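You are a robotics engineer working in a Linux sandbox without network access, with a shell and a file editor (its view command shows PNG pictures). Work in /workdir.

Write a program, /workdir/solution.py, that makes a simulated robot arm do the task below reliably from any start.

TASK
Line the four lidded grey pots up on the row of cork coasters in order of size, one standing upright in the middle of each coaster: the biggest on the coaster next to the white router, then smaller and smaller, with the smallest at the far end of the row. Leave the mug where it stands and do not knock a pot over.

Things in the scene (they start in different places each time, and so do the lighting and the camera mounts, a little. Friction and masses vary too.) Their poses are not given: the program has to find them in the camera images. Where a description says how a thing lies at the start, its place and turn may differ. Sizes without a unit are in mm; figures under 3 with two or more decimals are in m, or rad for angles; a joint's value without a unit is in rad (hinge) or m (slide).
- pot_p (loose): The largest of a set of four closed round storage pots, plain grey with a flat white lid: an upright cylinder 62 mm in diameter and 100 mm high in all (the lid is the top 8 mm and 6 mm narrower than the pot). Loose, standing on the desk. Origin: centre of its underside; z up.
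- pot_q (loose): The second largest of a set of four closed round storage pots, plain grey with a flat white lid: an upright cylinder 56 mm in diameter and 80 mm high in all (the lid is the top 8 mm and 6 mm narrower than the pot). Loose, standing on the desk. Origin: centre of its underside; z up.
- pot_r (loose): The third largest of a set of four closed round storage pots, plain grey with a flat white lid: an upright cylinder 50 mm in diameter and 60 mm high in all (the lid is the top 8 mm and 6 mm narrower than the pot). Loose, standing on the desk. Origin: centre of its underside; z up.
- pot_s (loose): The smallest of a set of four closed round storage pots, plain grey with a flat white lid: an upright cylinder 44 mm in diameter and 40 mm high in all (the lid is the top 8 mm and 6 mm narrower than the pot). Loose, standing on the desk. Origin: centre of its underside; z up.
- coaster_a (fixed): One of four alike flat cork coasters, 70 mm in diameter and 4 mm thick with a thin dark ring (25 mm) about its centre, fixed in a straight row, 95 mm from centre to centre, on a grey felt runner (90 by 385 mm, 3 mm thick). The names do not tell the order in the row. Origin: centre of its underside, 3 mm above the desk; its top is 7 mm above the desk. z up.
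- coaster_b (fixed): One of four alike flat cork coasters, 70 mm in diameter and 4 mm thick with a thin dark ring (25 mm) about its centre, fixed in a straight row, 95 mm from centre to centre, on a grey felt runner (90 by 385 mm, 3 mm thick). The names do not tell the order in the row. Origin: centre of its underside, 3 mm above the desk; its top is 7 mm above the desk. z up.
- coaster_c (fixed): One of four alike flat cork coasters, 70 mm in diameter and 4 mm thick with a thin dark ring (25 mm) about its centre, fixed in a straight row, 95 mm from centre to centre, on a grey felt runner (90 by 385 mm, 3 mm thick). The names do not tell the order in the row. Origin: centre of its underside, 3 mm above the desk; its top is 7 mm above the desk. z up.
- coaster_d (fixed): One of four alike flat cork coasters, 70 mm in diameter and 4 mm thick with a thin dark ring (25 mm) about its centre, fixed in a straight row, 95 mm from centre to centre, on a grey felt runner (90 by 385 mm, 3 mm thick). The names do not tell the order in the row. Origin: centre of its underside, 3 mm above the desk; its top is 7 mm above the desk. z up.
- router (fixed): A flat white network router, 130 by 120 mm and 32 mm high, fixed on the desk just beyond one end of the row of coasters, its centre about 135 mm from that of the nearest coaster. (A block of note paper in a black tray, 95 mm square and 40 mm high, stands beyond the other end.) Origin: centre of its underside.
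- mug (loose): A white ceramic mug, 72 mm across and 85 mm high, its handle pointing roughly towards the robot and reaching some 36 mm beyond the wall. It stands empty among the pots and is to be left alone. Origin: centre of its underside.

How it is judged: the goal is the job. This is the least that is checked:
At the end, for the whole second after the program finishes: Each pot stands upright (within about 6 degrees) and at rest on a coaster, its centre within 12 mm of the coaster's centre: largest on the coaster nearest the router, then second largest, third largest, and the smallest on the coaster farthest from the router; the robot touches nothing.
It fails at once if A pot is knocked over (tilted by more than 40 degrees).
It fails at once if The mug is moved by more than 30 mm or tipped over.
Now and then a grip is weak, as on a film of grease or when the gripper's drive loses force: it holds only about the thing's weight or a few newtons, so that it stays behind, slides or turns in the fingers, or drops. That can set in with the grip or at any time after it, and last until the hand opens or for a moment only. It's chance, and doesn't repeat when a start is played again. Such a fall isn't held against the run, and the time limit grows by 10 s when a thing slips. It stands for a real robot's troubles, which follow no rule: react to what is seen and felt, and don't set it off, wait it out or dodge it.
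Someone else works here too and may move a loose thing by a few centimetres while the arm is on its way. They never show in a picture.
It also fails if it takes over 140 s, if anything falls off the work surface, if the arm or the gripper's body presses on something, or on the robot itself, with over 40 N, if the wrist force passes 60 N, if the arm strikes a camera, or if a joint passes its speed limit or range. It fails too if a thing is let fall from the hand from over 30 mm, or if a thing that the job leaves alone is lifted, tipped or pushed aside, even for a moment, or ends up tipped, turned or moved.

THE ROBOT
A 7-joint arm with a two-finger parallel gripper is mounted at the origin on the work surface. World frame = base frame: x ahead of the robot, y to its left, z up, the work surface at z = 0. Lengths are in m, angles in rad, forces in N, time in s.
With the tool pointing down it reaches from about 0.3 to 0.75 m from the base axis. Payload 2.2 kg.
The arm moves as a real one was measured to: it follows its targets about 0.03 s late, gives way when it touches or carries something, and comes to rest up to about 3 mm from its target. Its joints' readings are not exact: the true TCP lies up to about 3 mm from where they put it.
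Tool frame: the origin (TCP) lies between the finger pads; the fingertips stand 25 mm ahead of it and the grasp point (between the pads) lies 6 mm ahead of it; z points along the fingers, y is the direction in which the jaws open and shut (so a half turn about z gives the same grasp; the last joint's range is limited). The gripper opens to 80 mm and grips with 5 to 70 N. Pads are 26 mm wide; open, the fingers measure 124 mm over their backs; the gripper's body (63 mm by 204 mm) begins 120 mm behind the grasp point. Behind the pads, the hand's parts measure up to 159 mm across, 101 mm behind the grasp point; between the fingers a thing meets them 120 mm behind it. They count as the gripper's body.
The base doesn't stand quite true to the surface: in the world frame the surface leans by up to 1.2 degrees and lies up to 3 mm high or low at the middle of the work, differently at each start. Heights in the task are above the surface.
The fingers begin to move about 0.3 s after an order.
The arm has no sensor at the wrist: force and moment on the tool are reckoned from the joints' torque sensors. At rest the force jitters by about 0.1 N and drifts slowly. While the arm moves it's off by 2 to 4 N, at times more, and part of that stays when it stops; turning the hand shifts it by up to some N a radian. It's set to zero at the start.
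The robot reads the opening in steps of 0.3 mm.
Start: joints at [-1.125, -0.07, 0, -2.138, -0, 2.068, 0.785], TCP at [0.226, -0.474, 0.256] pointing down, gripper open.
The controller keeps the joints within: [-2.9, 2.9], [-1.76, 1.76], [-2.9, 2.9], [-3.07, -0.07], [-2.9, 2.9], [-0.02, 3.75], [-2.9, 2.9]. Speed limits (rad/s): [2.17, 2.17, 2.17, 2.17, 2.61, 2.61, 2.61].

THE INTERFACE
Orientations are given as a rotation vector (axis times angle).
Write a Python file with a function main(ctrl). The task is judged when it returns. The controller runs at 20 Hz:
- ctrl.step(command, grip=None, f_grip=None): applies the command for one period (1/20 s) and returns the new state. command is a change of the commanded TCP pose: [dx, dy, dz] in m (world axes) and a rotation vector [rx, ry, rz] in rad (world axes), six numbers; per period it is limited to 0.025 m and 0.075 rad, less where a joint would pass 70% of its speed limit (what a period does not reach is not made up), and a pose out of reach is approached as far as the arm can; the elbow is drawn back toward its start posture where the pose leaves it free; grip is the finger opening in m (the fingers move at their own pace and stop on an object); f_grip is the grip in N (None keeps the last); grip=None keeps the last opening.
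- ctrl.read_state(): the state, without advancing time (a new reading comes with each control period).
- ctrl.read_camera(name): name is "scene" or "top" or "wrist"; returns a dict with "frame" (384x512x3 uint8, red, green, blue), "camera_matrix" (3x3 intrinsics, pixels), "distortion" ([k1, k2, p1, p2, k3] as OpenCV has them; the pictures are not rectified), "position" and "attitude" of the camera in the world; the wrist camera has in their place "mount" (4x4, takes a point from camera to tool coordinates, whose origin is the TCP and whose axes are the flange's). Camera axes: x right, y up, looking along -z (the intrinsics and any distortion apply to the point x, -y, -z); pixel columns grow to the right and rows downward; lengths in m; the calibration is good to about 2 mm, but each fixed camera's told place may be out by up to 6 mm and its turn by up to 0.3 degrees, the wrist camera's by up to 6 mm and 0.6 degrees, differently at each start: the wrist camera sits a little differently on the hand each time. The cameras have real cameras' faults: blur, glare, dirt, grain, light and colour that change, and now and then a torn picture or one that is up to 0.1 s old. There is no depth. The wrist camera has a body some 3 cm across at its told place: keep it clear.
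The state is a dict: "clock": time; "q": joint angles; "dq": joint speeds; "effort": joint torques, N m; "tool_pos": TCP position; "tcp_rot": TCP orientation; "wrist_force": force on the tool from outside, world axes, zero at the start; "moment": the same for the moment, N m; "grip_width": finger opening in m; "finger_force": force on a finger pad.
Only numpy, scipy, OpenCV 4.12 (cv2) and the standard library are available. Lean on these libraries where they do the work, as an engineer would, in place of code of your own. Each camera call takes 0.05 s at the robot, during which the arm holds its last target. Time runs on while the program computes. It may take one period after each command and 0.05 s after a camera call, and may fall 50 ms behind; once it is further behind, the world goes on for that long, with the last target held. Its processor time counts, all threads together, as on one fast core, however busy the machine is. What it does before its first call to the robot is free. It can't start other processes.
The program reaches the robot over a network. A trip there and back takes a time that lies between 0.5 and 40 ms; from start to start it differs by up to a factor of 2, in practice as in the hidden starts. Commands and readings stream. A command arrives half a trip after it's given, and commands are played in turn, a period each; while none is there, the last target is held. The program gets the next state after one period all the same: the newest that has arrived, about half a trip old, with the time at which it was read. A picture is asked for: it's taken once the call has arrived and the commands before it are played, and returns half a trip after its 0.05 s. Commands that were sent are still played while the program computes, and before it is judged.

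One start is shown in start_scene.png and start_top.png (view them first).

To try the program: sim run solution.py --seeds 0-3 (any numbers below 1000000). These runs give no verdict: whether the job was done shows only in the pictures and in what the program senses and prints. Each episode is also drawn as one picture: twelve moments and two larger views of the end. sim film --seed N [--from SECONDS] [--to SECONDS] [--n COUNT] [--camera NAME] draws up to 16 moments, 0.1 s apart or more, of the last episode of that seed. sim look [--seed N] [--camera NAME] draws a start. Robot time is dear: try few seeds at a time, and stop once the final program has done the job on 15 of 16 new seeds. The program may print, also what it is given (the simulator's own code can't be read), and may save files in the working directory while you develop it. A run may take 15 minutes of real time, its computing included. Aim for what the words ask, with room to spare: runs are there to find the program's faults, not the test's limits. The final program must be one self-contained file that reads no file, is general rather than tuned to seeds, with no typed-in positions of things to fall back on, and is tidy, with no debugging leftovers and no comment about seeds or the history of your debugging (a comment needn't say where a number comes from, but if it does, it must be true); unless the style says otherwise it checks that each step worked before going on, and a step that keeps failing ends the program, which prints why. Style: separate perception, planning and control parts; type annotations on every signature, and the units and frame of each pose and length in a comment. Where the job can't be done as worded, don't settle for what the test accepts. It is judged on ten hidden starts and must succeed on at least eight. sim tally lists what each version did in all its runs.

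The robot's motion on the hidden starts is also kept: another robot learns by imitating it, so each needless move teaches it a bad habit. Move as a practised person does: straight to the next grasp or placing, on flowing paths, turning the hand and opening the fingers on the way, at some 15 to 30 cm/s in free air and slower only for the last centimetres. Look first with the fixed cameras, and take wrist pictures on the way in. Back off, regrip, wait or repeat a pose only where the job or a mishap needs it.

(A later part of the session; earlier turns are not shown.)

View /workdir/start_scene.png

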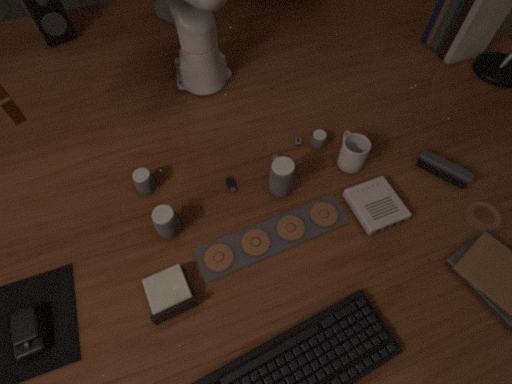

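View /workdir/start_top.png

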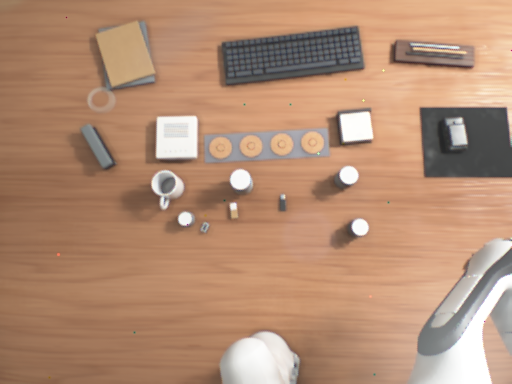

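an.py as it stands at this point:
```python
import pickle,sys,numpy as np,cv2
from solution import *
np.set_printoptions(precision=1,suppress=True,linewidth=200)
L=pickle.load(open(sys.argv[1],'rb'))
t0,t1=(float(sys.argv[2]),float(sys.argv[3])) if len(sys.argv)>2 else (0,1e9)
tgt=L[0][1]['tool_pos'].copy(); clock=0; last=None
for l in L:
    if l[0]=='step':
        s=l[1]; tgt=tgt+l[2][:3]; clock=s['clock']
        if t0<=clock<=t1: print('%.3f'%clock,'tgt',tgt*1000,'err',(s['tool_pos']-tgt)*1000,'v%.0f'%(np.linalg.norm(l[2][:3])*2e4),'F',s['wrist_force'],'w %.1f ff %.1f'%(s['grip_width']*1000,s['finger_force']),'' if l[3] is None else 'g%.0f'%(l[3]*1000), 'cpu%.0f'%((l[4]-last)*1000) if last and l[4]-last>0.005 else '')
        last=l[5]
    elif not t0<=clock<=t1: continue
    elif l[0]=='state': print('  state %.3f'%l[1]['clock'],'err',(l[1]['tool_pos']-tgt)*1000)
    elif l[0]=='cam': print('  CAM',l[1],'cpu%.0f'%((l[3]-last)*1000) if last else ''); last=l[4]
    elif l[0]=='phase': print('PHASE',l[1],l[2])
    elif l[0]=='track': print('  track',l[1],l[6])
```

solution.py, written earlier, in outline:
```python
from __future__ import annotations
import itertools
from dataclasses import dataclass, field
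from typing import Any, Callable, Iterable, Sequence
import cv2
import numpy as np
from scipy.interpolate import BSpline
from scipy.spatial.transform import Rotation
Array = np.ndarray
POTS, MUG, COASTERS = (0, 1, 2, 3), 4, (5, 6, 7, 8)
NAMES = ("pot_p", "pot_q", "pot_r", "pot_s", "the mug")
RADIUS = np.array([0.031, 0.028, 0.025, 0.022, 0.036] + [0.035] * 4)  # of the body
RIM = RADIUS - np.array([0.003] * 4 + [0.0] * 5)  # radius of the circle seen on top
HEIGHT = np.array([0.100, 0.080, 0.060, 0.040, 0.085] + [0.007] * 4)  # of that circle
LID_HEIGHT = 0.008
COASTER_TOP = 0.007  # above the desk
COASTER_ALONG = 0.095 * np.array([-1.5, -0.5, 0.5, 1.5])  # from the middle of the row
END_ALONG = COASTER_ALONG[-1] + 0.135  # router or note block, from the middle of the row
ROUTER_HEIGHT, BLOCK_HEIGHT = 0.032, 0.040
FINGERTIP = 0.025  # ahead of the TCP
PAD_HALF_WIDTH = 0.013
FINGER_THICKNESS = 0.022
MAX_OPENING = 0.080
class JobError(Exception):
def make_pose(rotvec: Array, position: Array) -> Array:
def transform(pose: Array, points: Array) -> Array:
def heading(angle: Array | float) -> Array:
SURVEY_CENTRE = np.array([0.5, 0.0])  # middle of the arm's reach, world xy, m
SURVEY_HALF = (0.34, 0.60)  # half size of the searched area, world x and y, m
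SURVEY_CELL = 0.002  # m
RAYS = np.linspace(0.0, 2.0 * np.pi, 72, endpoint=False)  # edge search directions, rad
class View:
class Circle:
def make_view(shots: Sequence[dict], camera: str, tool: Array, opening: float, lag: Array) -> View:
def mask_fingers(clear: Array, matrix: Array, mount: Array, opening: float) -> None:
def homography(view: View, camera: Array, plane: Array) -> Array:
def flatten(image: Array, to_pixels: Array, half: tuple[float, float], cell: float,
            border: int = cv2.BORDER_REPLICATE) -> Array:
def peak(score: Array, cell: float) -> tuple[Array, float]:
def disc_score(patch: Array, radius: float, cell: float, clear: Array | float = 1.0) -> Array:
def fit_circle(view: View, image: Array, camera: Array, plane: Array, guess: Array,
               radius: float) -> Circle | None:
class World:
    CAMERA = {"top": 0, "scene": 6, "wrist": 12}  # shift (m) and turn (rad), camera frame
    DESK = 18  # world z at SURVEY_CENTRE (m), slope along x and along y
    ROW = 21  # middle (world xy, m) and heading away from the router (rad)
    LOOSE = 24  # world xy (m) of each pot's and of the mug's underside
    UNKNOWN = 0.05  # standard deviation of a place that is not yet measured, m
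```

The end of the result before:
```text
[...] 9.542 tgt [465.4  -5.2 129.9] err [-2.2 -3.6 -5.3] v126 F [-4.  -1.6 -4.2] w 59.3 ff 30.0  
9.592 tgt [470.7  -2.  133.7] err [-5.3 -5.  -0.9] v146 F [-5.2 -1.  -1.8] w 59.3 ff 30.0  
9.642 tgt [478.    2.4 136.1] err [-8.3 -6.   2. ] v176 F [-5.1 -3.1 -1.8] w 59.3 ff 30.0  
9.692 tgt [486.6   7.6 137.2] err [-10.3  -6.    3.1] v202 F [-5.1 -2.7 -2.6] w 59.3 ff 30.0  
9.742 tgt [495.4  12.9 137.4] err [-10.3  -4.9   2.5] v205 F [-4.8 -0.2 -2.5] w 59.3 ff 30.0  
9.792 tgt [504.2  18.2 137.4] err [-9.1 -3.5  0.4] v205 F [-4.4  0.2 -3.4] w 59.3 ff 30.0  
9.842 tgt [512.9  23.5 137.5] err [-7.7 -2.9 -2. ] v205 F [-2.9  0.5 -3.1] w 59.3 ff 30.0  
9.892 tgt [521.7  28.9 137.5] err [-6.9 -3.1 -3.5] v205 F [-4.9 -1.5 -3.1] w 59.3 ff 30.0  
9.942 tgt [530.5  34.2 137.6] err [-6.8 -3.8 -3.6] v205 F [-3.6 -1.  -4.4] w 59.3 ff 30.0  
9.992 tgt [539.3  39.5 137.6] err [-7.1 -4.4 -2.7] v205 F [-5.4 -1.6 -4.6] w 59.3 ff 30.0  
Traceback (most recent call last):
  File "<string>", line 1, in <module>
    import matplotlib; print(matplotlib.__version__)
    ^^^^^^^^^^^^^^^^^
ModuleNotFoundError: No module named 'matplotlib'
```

```bash
cd /workdir; cat > wv.py <<'E'
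import pickle,sys,numpy as np,cv2
from solution import *
np.set_printoptions(precision=1,suppress=True,linewidth=200)
L=pickle.load(open(sys.argv[1],'rb'))
ims=[];ph=''
for i,l in enumerate(L):
    if l[0]=='phase': ph=l[1]+str(l[2][:1])
    if l[0]=='cam' and l[1]=='wrist': shot=l[2]; st=L[i+1][1]
    if l[0]=='track' and l[1]=='wrist':
        w=World(); w.state=l[4][0].copy()
        v=make_view([shot],'wrist',make_pose(st['tcp_rot'],st['tool_pos']),st['grip_width'],l[3])
        v.pose=l[2]
        im=shot['frame'][...,::-1].copy(); im=cv2.convertScaleAbs(im,alpha=max(1,110/im.mean()))
        cs,_=cv2.findContours((v.clear==0).astype('u1'),cv2.RETR_LIST,cv2.CHAIN_APPROX_SIMPLE); cv2.drawContours(im,cs,-1,(255,0,0),1)
        cam=w.camera(v); txt=[]
        for k in range(9):
            c=find_near(w,v,k,0.02)
            if c is not None:
                P=c.centre+np.c_[heading(RAYS[::2])*RIM[k]*c.scale,0*RAYS[::2]]
                p=transform(np.linalg.inv(cam),P)@v.matrix.T; p=p[:,:2]/p[:,2:]
                for q in p: 
                    if 0<=q[0]<511 and 0<=q[1]<383: im[int(round(q[1])),int(round(q[0]))]=(0,0,255)
                txt.append('%d:s%.3f u%.2f %s'%(k,c.scale,c.support,(c.centre-w.rim(k))[:2]*1000))
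        print('%.1f'%st['clock'],ph,' '.join(txt)); print('      mount',l[7][12:18]*1000,'desk',l[7][18:21]*1000,'row',l[7][21:24]*1000)
        cv2.putText(im,'%.1f %s'%(st['clock'],ph),(5,15),0,.5,(0,255,0),1)
        ims.append(im)
a=int(sys.argv[2]) if len(sys.argv)>2 else 0
ims=ims[a:a+16]
while len(ims)%4: ims.append(ims[0]*0)
cv2.imwrite('data/wv.png',np.vstack([np.hstack(ims[i:i+4]) for i in range(0,len(ims),4)]))
E
python3 wv.py data/r_29188.pkl; python3 an.py data/r_29188.pkl 14.3 18; python3 an.py data/r_29188.pkl | grep -B6 'PHASE release'
```

View /workdir/data/wv.png

```text
2.3 approach(3,) 3:s1.005 u0.99 [-1.1  2. ] 8:s1.012 u0.93 [-6.1  2.7]
      mount [ 0.1 -1.6 -1.7  1.8 -1.2  5.7] desk [ 0.6 -8.9 10.5] row [ 630.7  -25.5 4497.9]
3.6 grip(3,) 3:s1.074 u0.50 [-3.1  0.6]
      mount [-1.1 -2.  -1.4  1.9 -1.6  6. ] desk [ 0.8 -9.2 10. ] row [ 631.6  -25.2 4498.1]
5.4 carry(3,) 
      mount [-1.1 -2.  -1.4  1.9 -1.6  6. ] desk [ 0.8 -9.2 10. ] row [ 631.6  -25.2 4498.1]
6.3 release(3,) 3:s1.059 u0.76 [-0.9  1.1]
      mount [-1.2 -2.2 -1.   2.1 -1.9  6. ] desk [ 1.  -9.2  9.7] row [ 631.7  -25.5 4498.1]
8.0 approach(0,) 0:s1.004 u0.92 [-3.   0.5] 4:s0.986 u1.00 [-3.2  2.9] 5:s1.016 u1.00 [-4.2  0.7] 6:s1.009 u1.00 [-4.6  0.6] 7:s0.999 u1.00 [-4.9  0.7] 8:s0.985 u0.51 [-5.5  1.6]
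      mount [-1.5 -2.8 -0.6  5.2  0.8  3.6] desk [ 1.4 -7.3 11.7] row [ 630.1  -26.3 4500.3]
9.1 grip(0,) 4:s0.996 u1.00 [-1.2 -0.9] 5:s1.023 u0.82 [0.7 1.4] 6:s1.019 u0.97 [0.2 0.2] 7:s1.011 u0.64 [-0.  -0.9]
      mount [-1.8 -3.4  0.3  4.3  0.3  2.8] desk [ 1.8 -4.6 13. ] row [ 630.2  -26.  4500.7]
10.8 carry(0,) 3:s0.987 u0.64 [1.8 3.6] 5:s0.979 u0.50 [ 0.2 -0.5] 6:s0.993 u0.96 [0.1 0.8] 7:s0.996 u1.00 [0.4 1.7] 8:s0.993 u0.75 [0.7 3.2]
      mount [-1.9 -3.5 -0.1  3.8  2.2  2.8] desk [ 1.8 -5.  13.4] row [ 629.9  -26.3 4501.3]
11.8 release(0,) 0:s1.000 u0.79 [-2.4  0.5] 5:s1.000 u0.53 [-0.7  0.3] 6:s1.009 u0.71 [-0.9  0. ] 7:s1.005 u1.00 [-1.1 -0.9] 8:s0.999 u0.74 [-1.4 -1.6]
      mount [-1.6 -3.9 -0.   4.3  1.3  2.3] desk [ 1.9 -3.3 13.4] row [ 630.1  -26.6 4501.4]
13.2 approach(1,) 1:s0.985 u0.90 [ 0.1 -0.6] 2:s0.979 u0.53 [-0.5 -3. ] 6:s0.988 u0.56 [-2.8  1.6] 7:s0.990 u0.67 [-2.6  2.5] 8:s0.985 u0.65 [-2.9  5.7]
      mount [-1.7 -3.9 -0.3  4.8  1.8  2.6] desk [ 1.9 -3.8 13.2] row [ 630.2  -26.8 4501.3]
14.5 grip(1,) 2:s0.997 u0.56 [-1.3  0.1] 7:s0.982 u0.51 [-0.5 -1.6]
      mount [-1.4 -4.2  0.1  4.2  0.7  2.4] desk [ 1.9 -3.5 14.3] row [ 630.2  -26.8 4501.5]
16.7 search(1,) 1:s1.007 u0.90 [-3.5 -0.7] 2:s1.020 u0.56 [-1.3 -1.1] 3:s0.990 u0.67 [-0.6  1.7] 4:s0.990 u0.65 [0.1 1.6] 5:s0.998 u0.57 [-1.4 -0.2] 6:s0.994 u0.81 [-1.1  0.5] 7:s1.001 u0.99 [-1.3  0.6] 8:s0.994 u0.71 [-1.5  1.7]
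      mount [-1.3 -4.1 -0.1  5.   1.1  2.7] desk [ 1.9 -3.5 14.2] row [ 630.1  -27.1 4501.3]
17.3 approach(1,) 1:s0.983 u0.85 [2.8 0.2] 2:s0.987 u0.88 [ 3.1 -3.6] 6:s0.985 u0.74 [-0.9  2.6] 7:s0.990 u0.97 [-0.7  4.1] 8:s0.979 u0.58 [-0.8  7.4]
      mount [-1.4 -3.9 -0.1  4.8  1.   2.9] desk [ 2.  -3.5 14.2] row [ 630.   -26.9 4501.1]
18.6 grip(1,) 2:s0.999 u0.97 [-0.6  0.6] 7:s1.010 u0.62 [-1.2  0.9]
      mount [-1.2 -3.9 -0.1  4.5  1.   2.9] desk [ 2.  -3.6 14.6] row [ 629.8  -26.9 4501.1]
20.4 carry(1,) 0:s0.987 u0.92 [1.3 1. ] 6:s0.988 u0.51 [0.6 2.4]
      mount [-1.6 -3.5  0.   5.   1.2  2.4] desk [ 2.  -3.8 14.4] row [ 629.7  -26.4 4501.6]
21.5 release(1,) 0:s1.006 u0.97 [-0.2  1.9] 1:s0.991 u0.97 [-1.4 -1. ] 6:s1.000 u0.62 [-0.2  1.5]
      mount [-1.6 -2.9  0.1  5.3  0.8  2. ] desk [ 2.  -3.  14.7] row [ 629.4  -26.1 4501.8]
23.6 approach(2,) 2:s0.980 u0.92 [0.6 1.3] 5:s0.981 u0.58 [-6.   5.5]
      mount [-1.7 -2.9  0.1  5.3  0.9  2.2] desk [ 2.  -2.7 14.4] row [ 629.4  -26.  4501.7]
24.9 grip(2,) 2:s0.984 u0.56 [-0.5 -0.6]
      mount [-1.7 -2.9  0.1  5.2  0.8  2.1] desk [ 2.  -2.5 14.6] row [ 629.3  -26.  4501.8]
27.5 carry(2,) 1:s0.969 u0.92 [ 0.9 -0.1] 6:s0.983 u0.54 [0.3 0.1]
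      mount [-1.7 -2.8  0.1  5.4  0.7  2. ] desk [ 2.  -2.6 14.6] row [ 629.4  -25.9 4501.8]
28.6 release(2,) 1:s0.999 u0.93 [0.1 1.3] 2:s1.002 u1.00 [-0.5 -0.2] 6:s1.009 u0.51 [-0.1  1.3]
      mount [-1.7 -2.6  0.2  5.9  0.5  1.9] desk [ 2.  -2.1 14.8] row [ 629.3  -25.8 4501.9]
29.4 withdraw() 1:s1.000 u0.90 [-0.5  1.2] 2:s1.012 u0.92 [-0.1  1.6] 3:s1.022 u0.54 [-0.2  1. ] 4:s1.006 u0.92 [-1.3  0.2] 5:s1.004 u0.54 [-0.5  1.9] 6:s1.016 u0.56 [-1.2  2. ] 7:s0.997 u0.68 [-0.6  1.3]
      mount [-1.7 -2.5  0.2  5.4  0.9  2. ] desk [ 2.1 -2.1 14.5] row [ 629.1  -25.8 4501.9]
14.300 tgt [456.2 140.1  79. ] err [ 0.3 -0.8 -0.1] v0 F [-5.6  0.1  0.3] w 63.4 ff 0.0  
14.350 tgt [456.2 140.1  79. ] err [ 0.3 -0.8 -0.1] v0 F [-5.5  1.3  0.4] w 58.4 ff 0.8  
14.400 tgt [456.2 140.1  79. ] err [ 0.3 -0.8 -0.1] v0 F [-5.4 -0.1  0.3] w 53.7 ff 18.2  
14.450 tgt [456.2 140.1  79. ] err [ 0.3 -0.8 -0.1] v0 F [-5.6 -0.3  0.4] w 53.4 ff 30.0  
  CAM wrist cpu0
  state 14.508 err [ 0.3 -0.8 -0.2]
  track wrist [2, 7]
PHASE carry (1, array([-0.,  0., -0.]))
  CAM wrist cpu26
  state 14.567 err [ 0.3 -0.8 -0.2]
14.617 tgt [456.2 140.1  80.8] err [ 0.3 -0.8 -1.9] v37 F [-5.5 -0.3 -0.9] w 54.0 ff 9.2  cpu12
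14.667 tgt [456.2 140.1  82.7] err [ 0.5 -0.8 -3.2] v37 F [-5.   0.4 -1.4] w 54.6 ff 5.0  
14.717 tgt [456.2 140.1  86.7] err [ 0.7 -0.9 -5.5] v81 F [-5.6  0.3 -2.7] w 54.6 ff 4.6  
14.767 tgt [456.2 140.1  92.8] err [ 1.1 -1.  -7.8] v121 F [-4.3  0.5 -3.5] w 54.6 ff 4.6  
14.817 tgt [456.3 140.1 100.3] err [ 1.4 -1.  -9.3] v151 F [-4.5 -1.2 -3.9] w 54.0 ff 4.5  
14.867 tgt [457.4 139.3 107.3] err [ 0.7 -0.3 -7.9] v143 F [-4.8 -1.1 -2.9] w 52.0 ff 4.3  
14.917 tgt [460.5 137.3 112.2] err [-1.5  1.1 -3.5] v121 F [-4.6 -0.1 -2. ] w 44.7 ff 0.4  
PHASE recover (1,)
14.967 tgt [462.  136.3 114.6] err [-1.2  0.9  1.7] v61 F [-5.7 -0.1  0.9] w 34.5 ff 0.0  
15.017 tgt [462.  136.3 114.6] err [ 0.4 -0.9  5.6] v0 F [-4.5 -0.4  1.4] w 24.5 ff 0.0  
15.067 tgt [462.  136.3 114.6] err [ 0.9 -2.3  5.1] v0 F [-4.3 -1.4  1.3] w 14.6 ff 0.0 g80 
15.117 tgt [462.  136.3 114.6] err [-0.  -2.9  2.4] v0 F [-5.6 -0.9  0.4] w 5.5 ff 0.0  
15.167 tgt [462.  136.3 114.6] err [-0.6 -2.4 -0.2] v0 F [-6.6 -2.1 -0.7] w 2.0 ff 0.0  
15.217 tgt [462.  136.3 114.6] err [-0.3 -1.5 -1.2] v0 F [-5.3 -1.9  0. ] w 0.6 ff 0.0  
15.267 tgt [462.  136.3 114.6] err [ 0. -1. -1.] v0 F [-5.3 -1.9  0.4] w 0.6 ff 0.0  
15.317 tgt [462.  136.3 114.6] err [ 0.3 -0.9 -0.5] v0 F [-4.7 -2.2  0.4] w 0.6 ff 0.0  
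15.367 tgt [462.  136.3 114.6] err [ 0.5 -1.2 -0.2] v0 F [-5.1 -2.1 -0.6] w 2.0 ff 0.0  
15.417 tgt [462.  136.3 114.6] err [ 0.6 -1.5 -0.1] v0 F [-5.8 -2.3 -0.9] w 5.8 ff 0.0  
15.467 tgt [462.  136.3 114.6] err [ 0.7 -1.6 -0.1] v0 F [-5.2 -2.2 -0.8] w 10.5 ff 0.0  
15.517 tgt [462.  136.3 114.6] err [ 0.6 -1.5 -0.1] v0 F [-5.6 -2.5 -0.7] w 15.5 ff 0.0  
15.567 tgt [462.  136.3 114.6] err [ 0.6 -1.3 -0.1] v0 F [-5.1 -2.5 -1.1] w 20.4 ff 0.0  
15.617 tgt [462.  136.3 114.6] err [ 0.6 -1.2 -0.1] v0 F [-4.7 -2.5 -0.8] w 25.4 ff 0.0  
15.667 tgt [462.  136.3 114.6] err [ 0.6 -1.2 -0.1] v0 F [-4.6 -2.4 -1.1] w 30.4 ff 0.0  
15.717 tgt [462.  136.3 114.6] err [ 0.6 -1.3 -0.1] v0 F [-4.2 -2.  -0.8] w 35.3 ff 0.0  
15.767 tgt [462.  136.3 114.6] err [ 0.6 -1.4 -0.1] v0 F [-4.3 -2.2 -0.9] w 40.3 ff 0.0  
15.817 tgt [462.  136.3 114.6] err [ 0.6 -1.4 -0.1] v0 F [-4.5 -2.1 -1. ] w 45.3 ff 0.0  
15.867 tgt [462.  136.3 114.6] err [ 0.6 -1.4 -0.1] v0 F [-4.6 -1.8 -1. ] w 50.2 ff 0.0  
15.917 tgt [462.  136.3 114.6] err [ 0.6 -1.3 -0.1] v0 F [-4.7 -1.8 -1.1] w 55.2 ff 0.0  
15.967 tgt [462.  136.3 114.6] err [ 0.6 -1.3 -0.1] v0 F [-4.5 -1.5 -1.1] w 60.2 ff 0.0  
16.017 tgt [462.  136.3 114.6] err [ 0.6 -1.3 -0.1] v0 F [-4.6 -1.5 -1.1] w 65.4 ff 0.0  
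16.067 tgt [462.  136.3 114.6] err [ 0.6 -1.4 -0.1] v0 F [-4.5 -1.7 -1.3] w 70.4 ff 0.0  
PHASE withdraw ()
16.117 tgt [462.  136.3 116.4] err [ 0.6 -1.4 -1.9] v37 F [-4.7 -1.4 -1.6] w 75.3 ff 0.0  
16.167 tgt [462.  136.3 118.3] err [ 0.8 -1.4 -3.1] v37 F [-4.3 -1.3 -2.3] w 78.3 ff 0.0  
16.217 tgt [462.  136.3 122.1] err [ 1.  -1.4 -5.1] v77 F [-4.9 -1.1 -2.1] w 79.4 ff 0.0  
16.267 tgt [462.  136.3 127.8] err [ 1.2 -1.4 -7.2] v114 F [-4.7 -1.1 -2.2] w 79.7 ff 0.0  
16.317 tgt [462.  136.3 135.2] err [ 1.5 -1.3 -8.7] v148 F [-6.2 -1.  -2.5] w 80.0 ff 0.0  
16.367 tgt [462.  136.3 143.9] err [ 1.9 -1.2 -9.2] v173 F [-6.  -1.3 -3.1] w 80.0 ff 0.0  
16.417 tgt [462.  136.3 151.3] err [ 2.  -1.2 -6.8] v148 F [-4.8 -0.5 -3.4] w 80.0 ff 0.0  
16.467 tgt [462.  136.3 157. ] err [ 1.7 -1.2 -2.9] v114 F [-2.8 -1.4 -0.6] w 80.0 ff 0.0  
16.517 tgt [462.  136.3 160.9] err [ 1.1 -1.2  0.8] v77 F [-3.8 -1.5 -0.4] w 80.0 ff 0.0  
16.567 tgt [462.  136.3 162.7] err [ 0.4 -1.3  3. ] v37 F [-3.7 -0.1 -0. ] w 80.0 ff 0.0  
16.617 tgt [462.  136.3 164.6] err [ 0.  -1.4  2.1] v37 F [-3.9 -0.3 -1.1] w 80.0 ff 0.0  
PHASE search (1,)
  CAM wrist cpu0
  state 16.683 err [-0.3 -1.6  1.1]
  track wrist [1, 2, 3, 4, 6, 7]
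PHASE approach (1,)
16.733 tgt [462.  136.3 166.4] err [-0.5 -1.7 -1.4] v37 F [-4.6  0.1 -2.1] w 80.0 ff 0.0 g80 cpu35
16.783 tgt [462.  136.3 168.3] err [-0.1 -1.6 -2.8] v37 F [-4.9 -0.7 -3.3] w 80.0 ff 0.0 g80 
16.833 tgt [461.8 136.3 171.3] err [ 1.  -1.3 -4.2] v60 F [-4.3 -0.5 -2.6] w 80.0 ff 0.0 g80 
16.883 tgt [461.3 136.4 171.9] err [ 1.9 -1.1 -2.3] v16 F [-3.  -2.  -0.8] w 80.0 ff 0.0 g80 
16.933 tgt [460.6 136.4 169.2] err [ 2.  -1.   2.5] v56 F [-3.6 -2.6 -1.1] w 80.0 ff 0.0 g80 
16.983 tgt [459.8 136.4 164.8] err [ 1.6 -0.9  6.7] v90 F [-2.7 -2.   0.9] w 80.0 ff 0.0 g80 
17.033 tgt [458.7 136.4 159.2] err [ 0.5 -1.1  8.7] v114 F [-4.1 -0.5  3.9] w 80.0 ff 0.0 g80 
17.083 tgt [457.5 136.4 152.6] err [-0.3 -1.2  8.8] v133 F [-5.2 -0.7  3.6] w 80.0 ff 0.0 g80 
17.133 tgt [456.6 136.5 145.8] err [-0.9 -1.2  7.3] v137 F [-5.4 -1.8  1.4] w 80.0 ff 0.0  
17.183 tgt [456.3 136.5 139.3] err [-1.5 -1.3  5.2] v132 F [-5.2 -0.7 -1.5] w 80.0 ff 0.0  
17.233 tgt [456.2 136.5 134. ] err [-1.6 -1.4  2.7] v105 F [-5.5 -2.4 -0.2] w 80.0 ff 0.0  
  CAM wrist cpu0
  state 17.300 err [-0.9 -1.4 -3.9]
  track wrist [1, 2, 6, 7]
17.350 tgt [456.2 136.5 128.4] err [-0.3 -1.4  0.7] v114 F [-4.5 -2.4 -0.3] w 80.0 ff 0.0  cpu32
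17.400 tgt [456.3 136.5 122.4] err [-0.1 -1.3  6.1] v119 F [-5.1 -3.   1.4] w 80.0 ff 0.0  
17.450 tgt [456.3 136.6 116.4] err [-0.5 -1.3  9.1] v119 F [-6.2 -4.1  1.9] w 80.0 ff 0.0  
17.500 tgt [456.3 136.6 110.5] err [-1.2 -1.2  9. ] v119 F [-5.4 -3.8  0.4] w 80.0 ff 0.0  
17.550 tgt [456.3 136.6 104.5] err [-1.7 -1.2  6.9] v119 F [-5.5 -1.6 -0.6] w 80.0 ff 0.0  
17.600 tgt [456.3 136.6  98.5] err [-1.6 -1.2  4.4] v119 F [-6.2 -1.1 -2.5] w 80.0 ff 0.0  
17.650 tgt [456.3 136.6  92.6] err [-1.2 -1.1  3.1] v119 F [-5.6 -2.8 -2.2] w 80.0 ff 0.0  
17.700 tgt [456.3 136.6  87. ] err [-0.8 -1.   2.8] v112 F [-5.5 -0.1 -0.2] w 80.0 ff 0.0  
17.750 tgt [456.3 136.6  82.9] err [-0.5 -1.   2.1] v81 F [-6.3  0.3  0.1] w 80.0 ff 0.0  
17.800 tgt [456.3 136.6  81. ] err [-0.5 -0.9  0.5] v38 F [-5.7  0.2  0.1] w 80.0 ff 0.0  
17.850 tgt [456.3 136.6  79.1] err [-0.4 -0.9  0.3] v38 F [-5.6  0.5 -0.7] w 80.0 ff 0.0  
PHASE grip (1,)
17.900 tgt [456.3 136.6  79.1] err [-0.3 -0.8 -0.5] v0 F [-5.1 -0.1 -1.1] w 80.0 ff 0.0 g0 
  CAM scene cpu0
  state 17.958 err [-0.2 -0.8 -0.4]
  track scene [0, 2, 3, 4]
  CAM top cpu22
  state 18.017 err [-0.1 -0.8 -0.2]
  track top [0, 3, 4]
5.508 tgt [ 602.3 -166.1   59.6] err [ 0.7 -0.8  2.6] v69 F [-0.9  0.2 -0.6] w 41.2 ff 30.0  
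5.558 tgt [ 602.3 -166.1   56.1] err [ 0.4 -0.5  5.4] v69 F [-0.8  0.4 -0. ] w 41.2 ff 30.0  
5.608 tgt [ 602.3 -166.1   52.8] err [-0.7 -0.1  5.7] v67 F [-1.7  1.1  0.6] w 41.2 ff 30.0  
5.658 tgt [ 602.3 -166.1   50.5] err [-1.3  0.1  3.5] v47 F [-1.   0.1 -0.7] w 41.2 ff 30.0  
5.708 tgt [ 602.3 -166.1   49. ] err [-1.1 -0.   0.4] v30 F [ 0.1 -0.6 -2. ] w 41.2 ff 30.0  
5.758 tgt [ 602.3 -166.1   47.5] err [-0.6 -0.4 -1.1] v30 F [-7.3  4.  20.8] w 41.2 ff 30.0  
PHASE release (3,)
--
10.950 tgt [660.6 113.  119.3] err [-0.3 -0.9 -0.1] v69 F [-3.7  0.6 -3.3] w 59.3 ff 30.0  
11.000 tgt [660.4 112.9 115.8] err [-0.2 -1.4  2.1] v69 F [-2.9  0.6 -3.3] w 59.3 ff 30.0  
11.050 tgt [660.3 112.8 112.5] err [-0.7 -1.7  3. ] v67 F [-3.4 -0.3 -2.2] w 59.3 ff 30.0  
11.100 tgt [660.3 112.8 110.1] err [-1.3 -1.5  1.8] v47 F [-4.8 -1.4 -3.4] w 59.3 ff 30.0  
11.150 tgt [660.3 112.8 108.8] err [-1.6 -1.2 -0.6] v27 F [-5.1 -0.6 -4.3] w 59.3 ff 30.0  
11.200 tgt [660.3 112.8 107.4] err [-1.3 -1.  -1.9] v27 F [-11.8  -3.1  14.6] w 59.3 ff 30.0  
PHASE release (0,)
--
20.642 tgt [639.6  19.8  89.4] err [-1.2 -1.2  2.8] v47 F [-3.6 -4.6 -2.4] w 52.3 ff 30.0  
20.692 tgt [639.6  19.8  88.1] err [-1.2 -1.3  0.3] v27 F [-4.8 -3.9 -2.4] w 52.3 ff 30.0  
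20.742 tgt [639.6  19.8  86.7] err [-0.9 -1.4 -1.3] v27 F [-4.9 -3.6 -1.2] w 52.3 ff 30.0  
20.792 tgt [639.6  19.8  85.4] err [-0.6 -1.7 -0.3] v27 F [-4.8 -3.6  0.4] w 52.3 ff 30.0  
20.842 tgt [639.6  19.8  84. ] err [-0.3 -1.8  1.2] v27 F [-5.8 -4.3  0.2] w 52.3 ff 30.0  
20.892 tgt [639.6  19.8  82.7] err [-0.3 -1.8  2.2] v27 F [-7.4 -4.9  4.4] w 52.3 ff 30.0  
PHASE release (1,)
--
27.783 tgt [619.6 -72.3  68.3] err [-1.1 -0.6  3.5] v47 F [-6.8 -4.5  0.5] w 46.1 ff 30.0  
27.833 tgt [619.6 -72.3  66.8] err [-1.1 -1.   0.9] v30 F [-6.5 -2.9 -2. ] w 46.1 ff 30.0  
27.883 tgt [619.6 -72.3  65.3] err [-0.8 -1.4 -0.8] v30 F [-6.5 -2.6 -1.4] w 46.1 ff 30.0  
27.933 tgt [619.6 -72.3  63.8] err [-0.5 -1.5  0.5] v30 F [-6.9 -3.2  0. ] w 46.1 ff 30.0  
27.983 tgt [619.6 -72.3  62.3] err [-0.2 -1.2  2.1] v30 F [-7.4 -4.  -0.2] w 46.1 ff 30.0  
28.033 tgt [619.6 -72.3  60.8] err [-0.2 -1.1  3.3] v30 F [-8.5 -3.4  5.4] w 46.1 ff 30.0  
PHASE release (2,)
```

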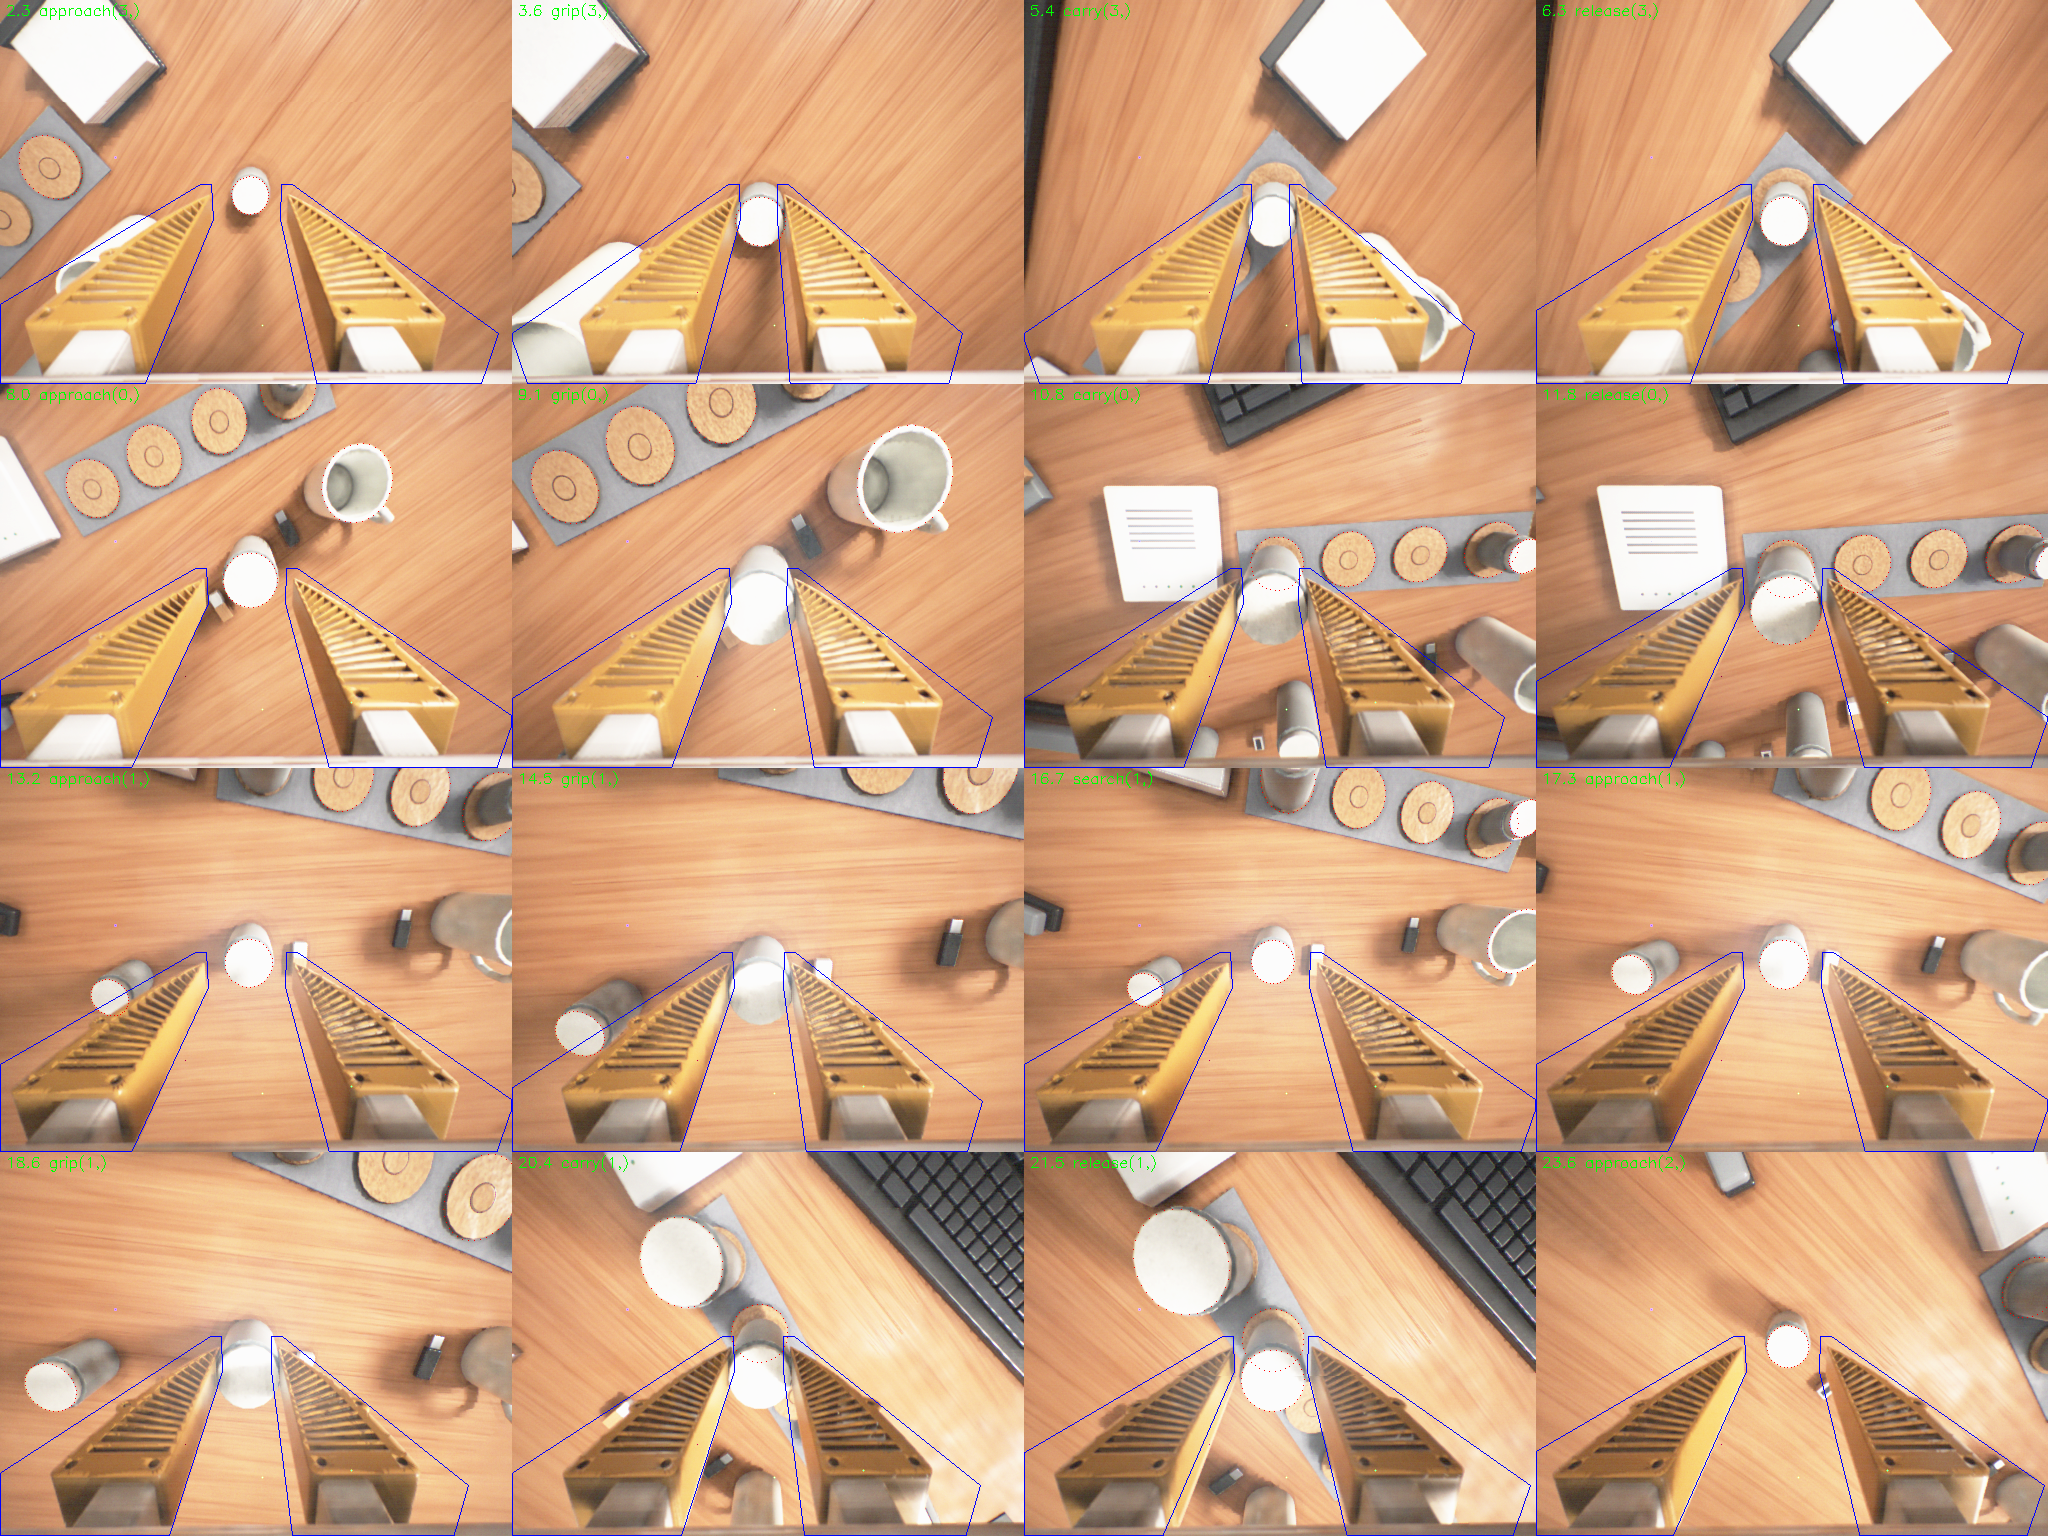

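```bash
cd /workdir; cat > t2.py <<'E'
import pickle,time,numpy as np,cv2
from solution import *
fs=['p0_865','p_29353','p_28124','p_27498','p_28896','p_28436','p_32784','p_25988','p_31411']
ims=[]
for f in fs:
    d=pickle.load(open(f'data/{f}.pkl','rb'))
    V=[make_view(d[n],n,np.eye(4),0.08,np.zeros(3)) for n in ['top','scene']]
    w=World(); find_row(w,V); find_loose(w,V); [track(w,v,EVERYTHING) for v in V]
    cell=0.004
    pl=make_pose(np.r_[w.state[20],-w.state[19],0],np.r_[SURVEY_CENTRE,w.desk(SURVEY_CENTRE)+0.008])
    cs=[]
    for v in V:
        H=homography(v,w.camera(v),pl)
        p=flatten(cv2.GaussianBlur(v.warm,(0,0),1.0),H,SURVEY_HALF,cell)
        u=np.clip(128+100*(p-np.median(p)),0,255).astype('u1')
        bg=(cv2.medianBlur(u,31).astype('f4')-128)/100+np.median(p)
        lids=transform(np.linalg.inv(w.camera(v)),np.array([w.rim(k) for k in POTS]))@v.matrix.T
        g=np.median([v.warm[int(q[1]/q[2]),int(q[0]/q[2])] for q in lids])
        cs.append((bg-p)/np.maximum(bg-g,0.15))
    m=np.minimum(cs[0],cv2.dilate(cs[1],np.ones((3,3))))
    o=np.dstack([np.clip(m,0,1)*255]*3).astype('u1'); o[m>0.4,2]=255; o[m>0.4,0]=0
    ims.append(cv2.resize(o.transpose(1,0,2)[::-1,::-1],None,fx=2,fy=2))
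cv2.imwrite('data/c.png',np.vstack([np.hstack(ims[i:i+3]) for i in (0,3,6)]))
E
python3 t2.py
```

View /workdir/data/c.png

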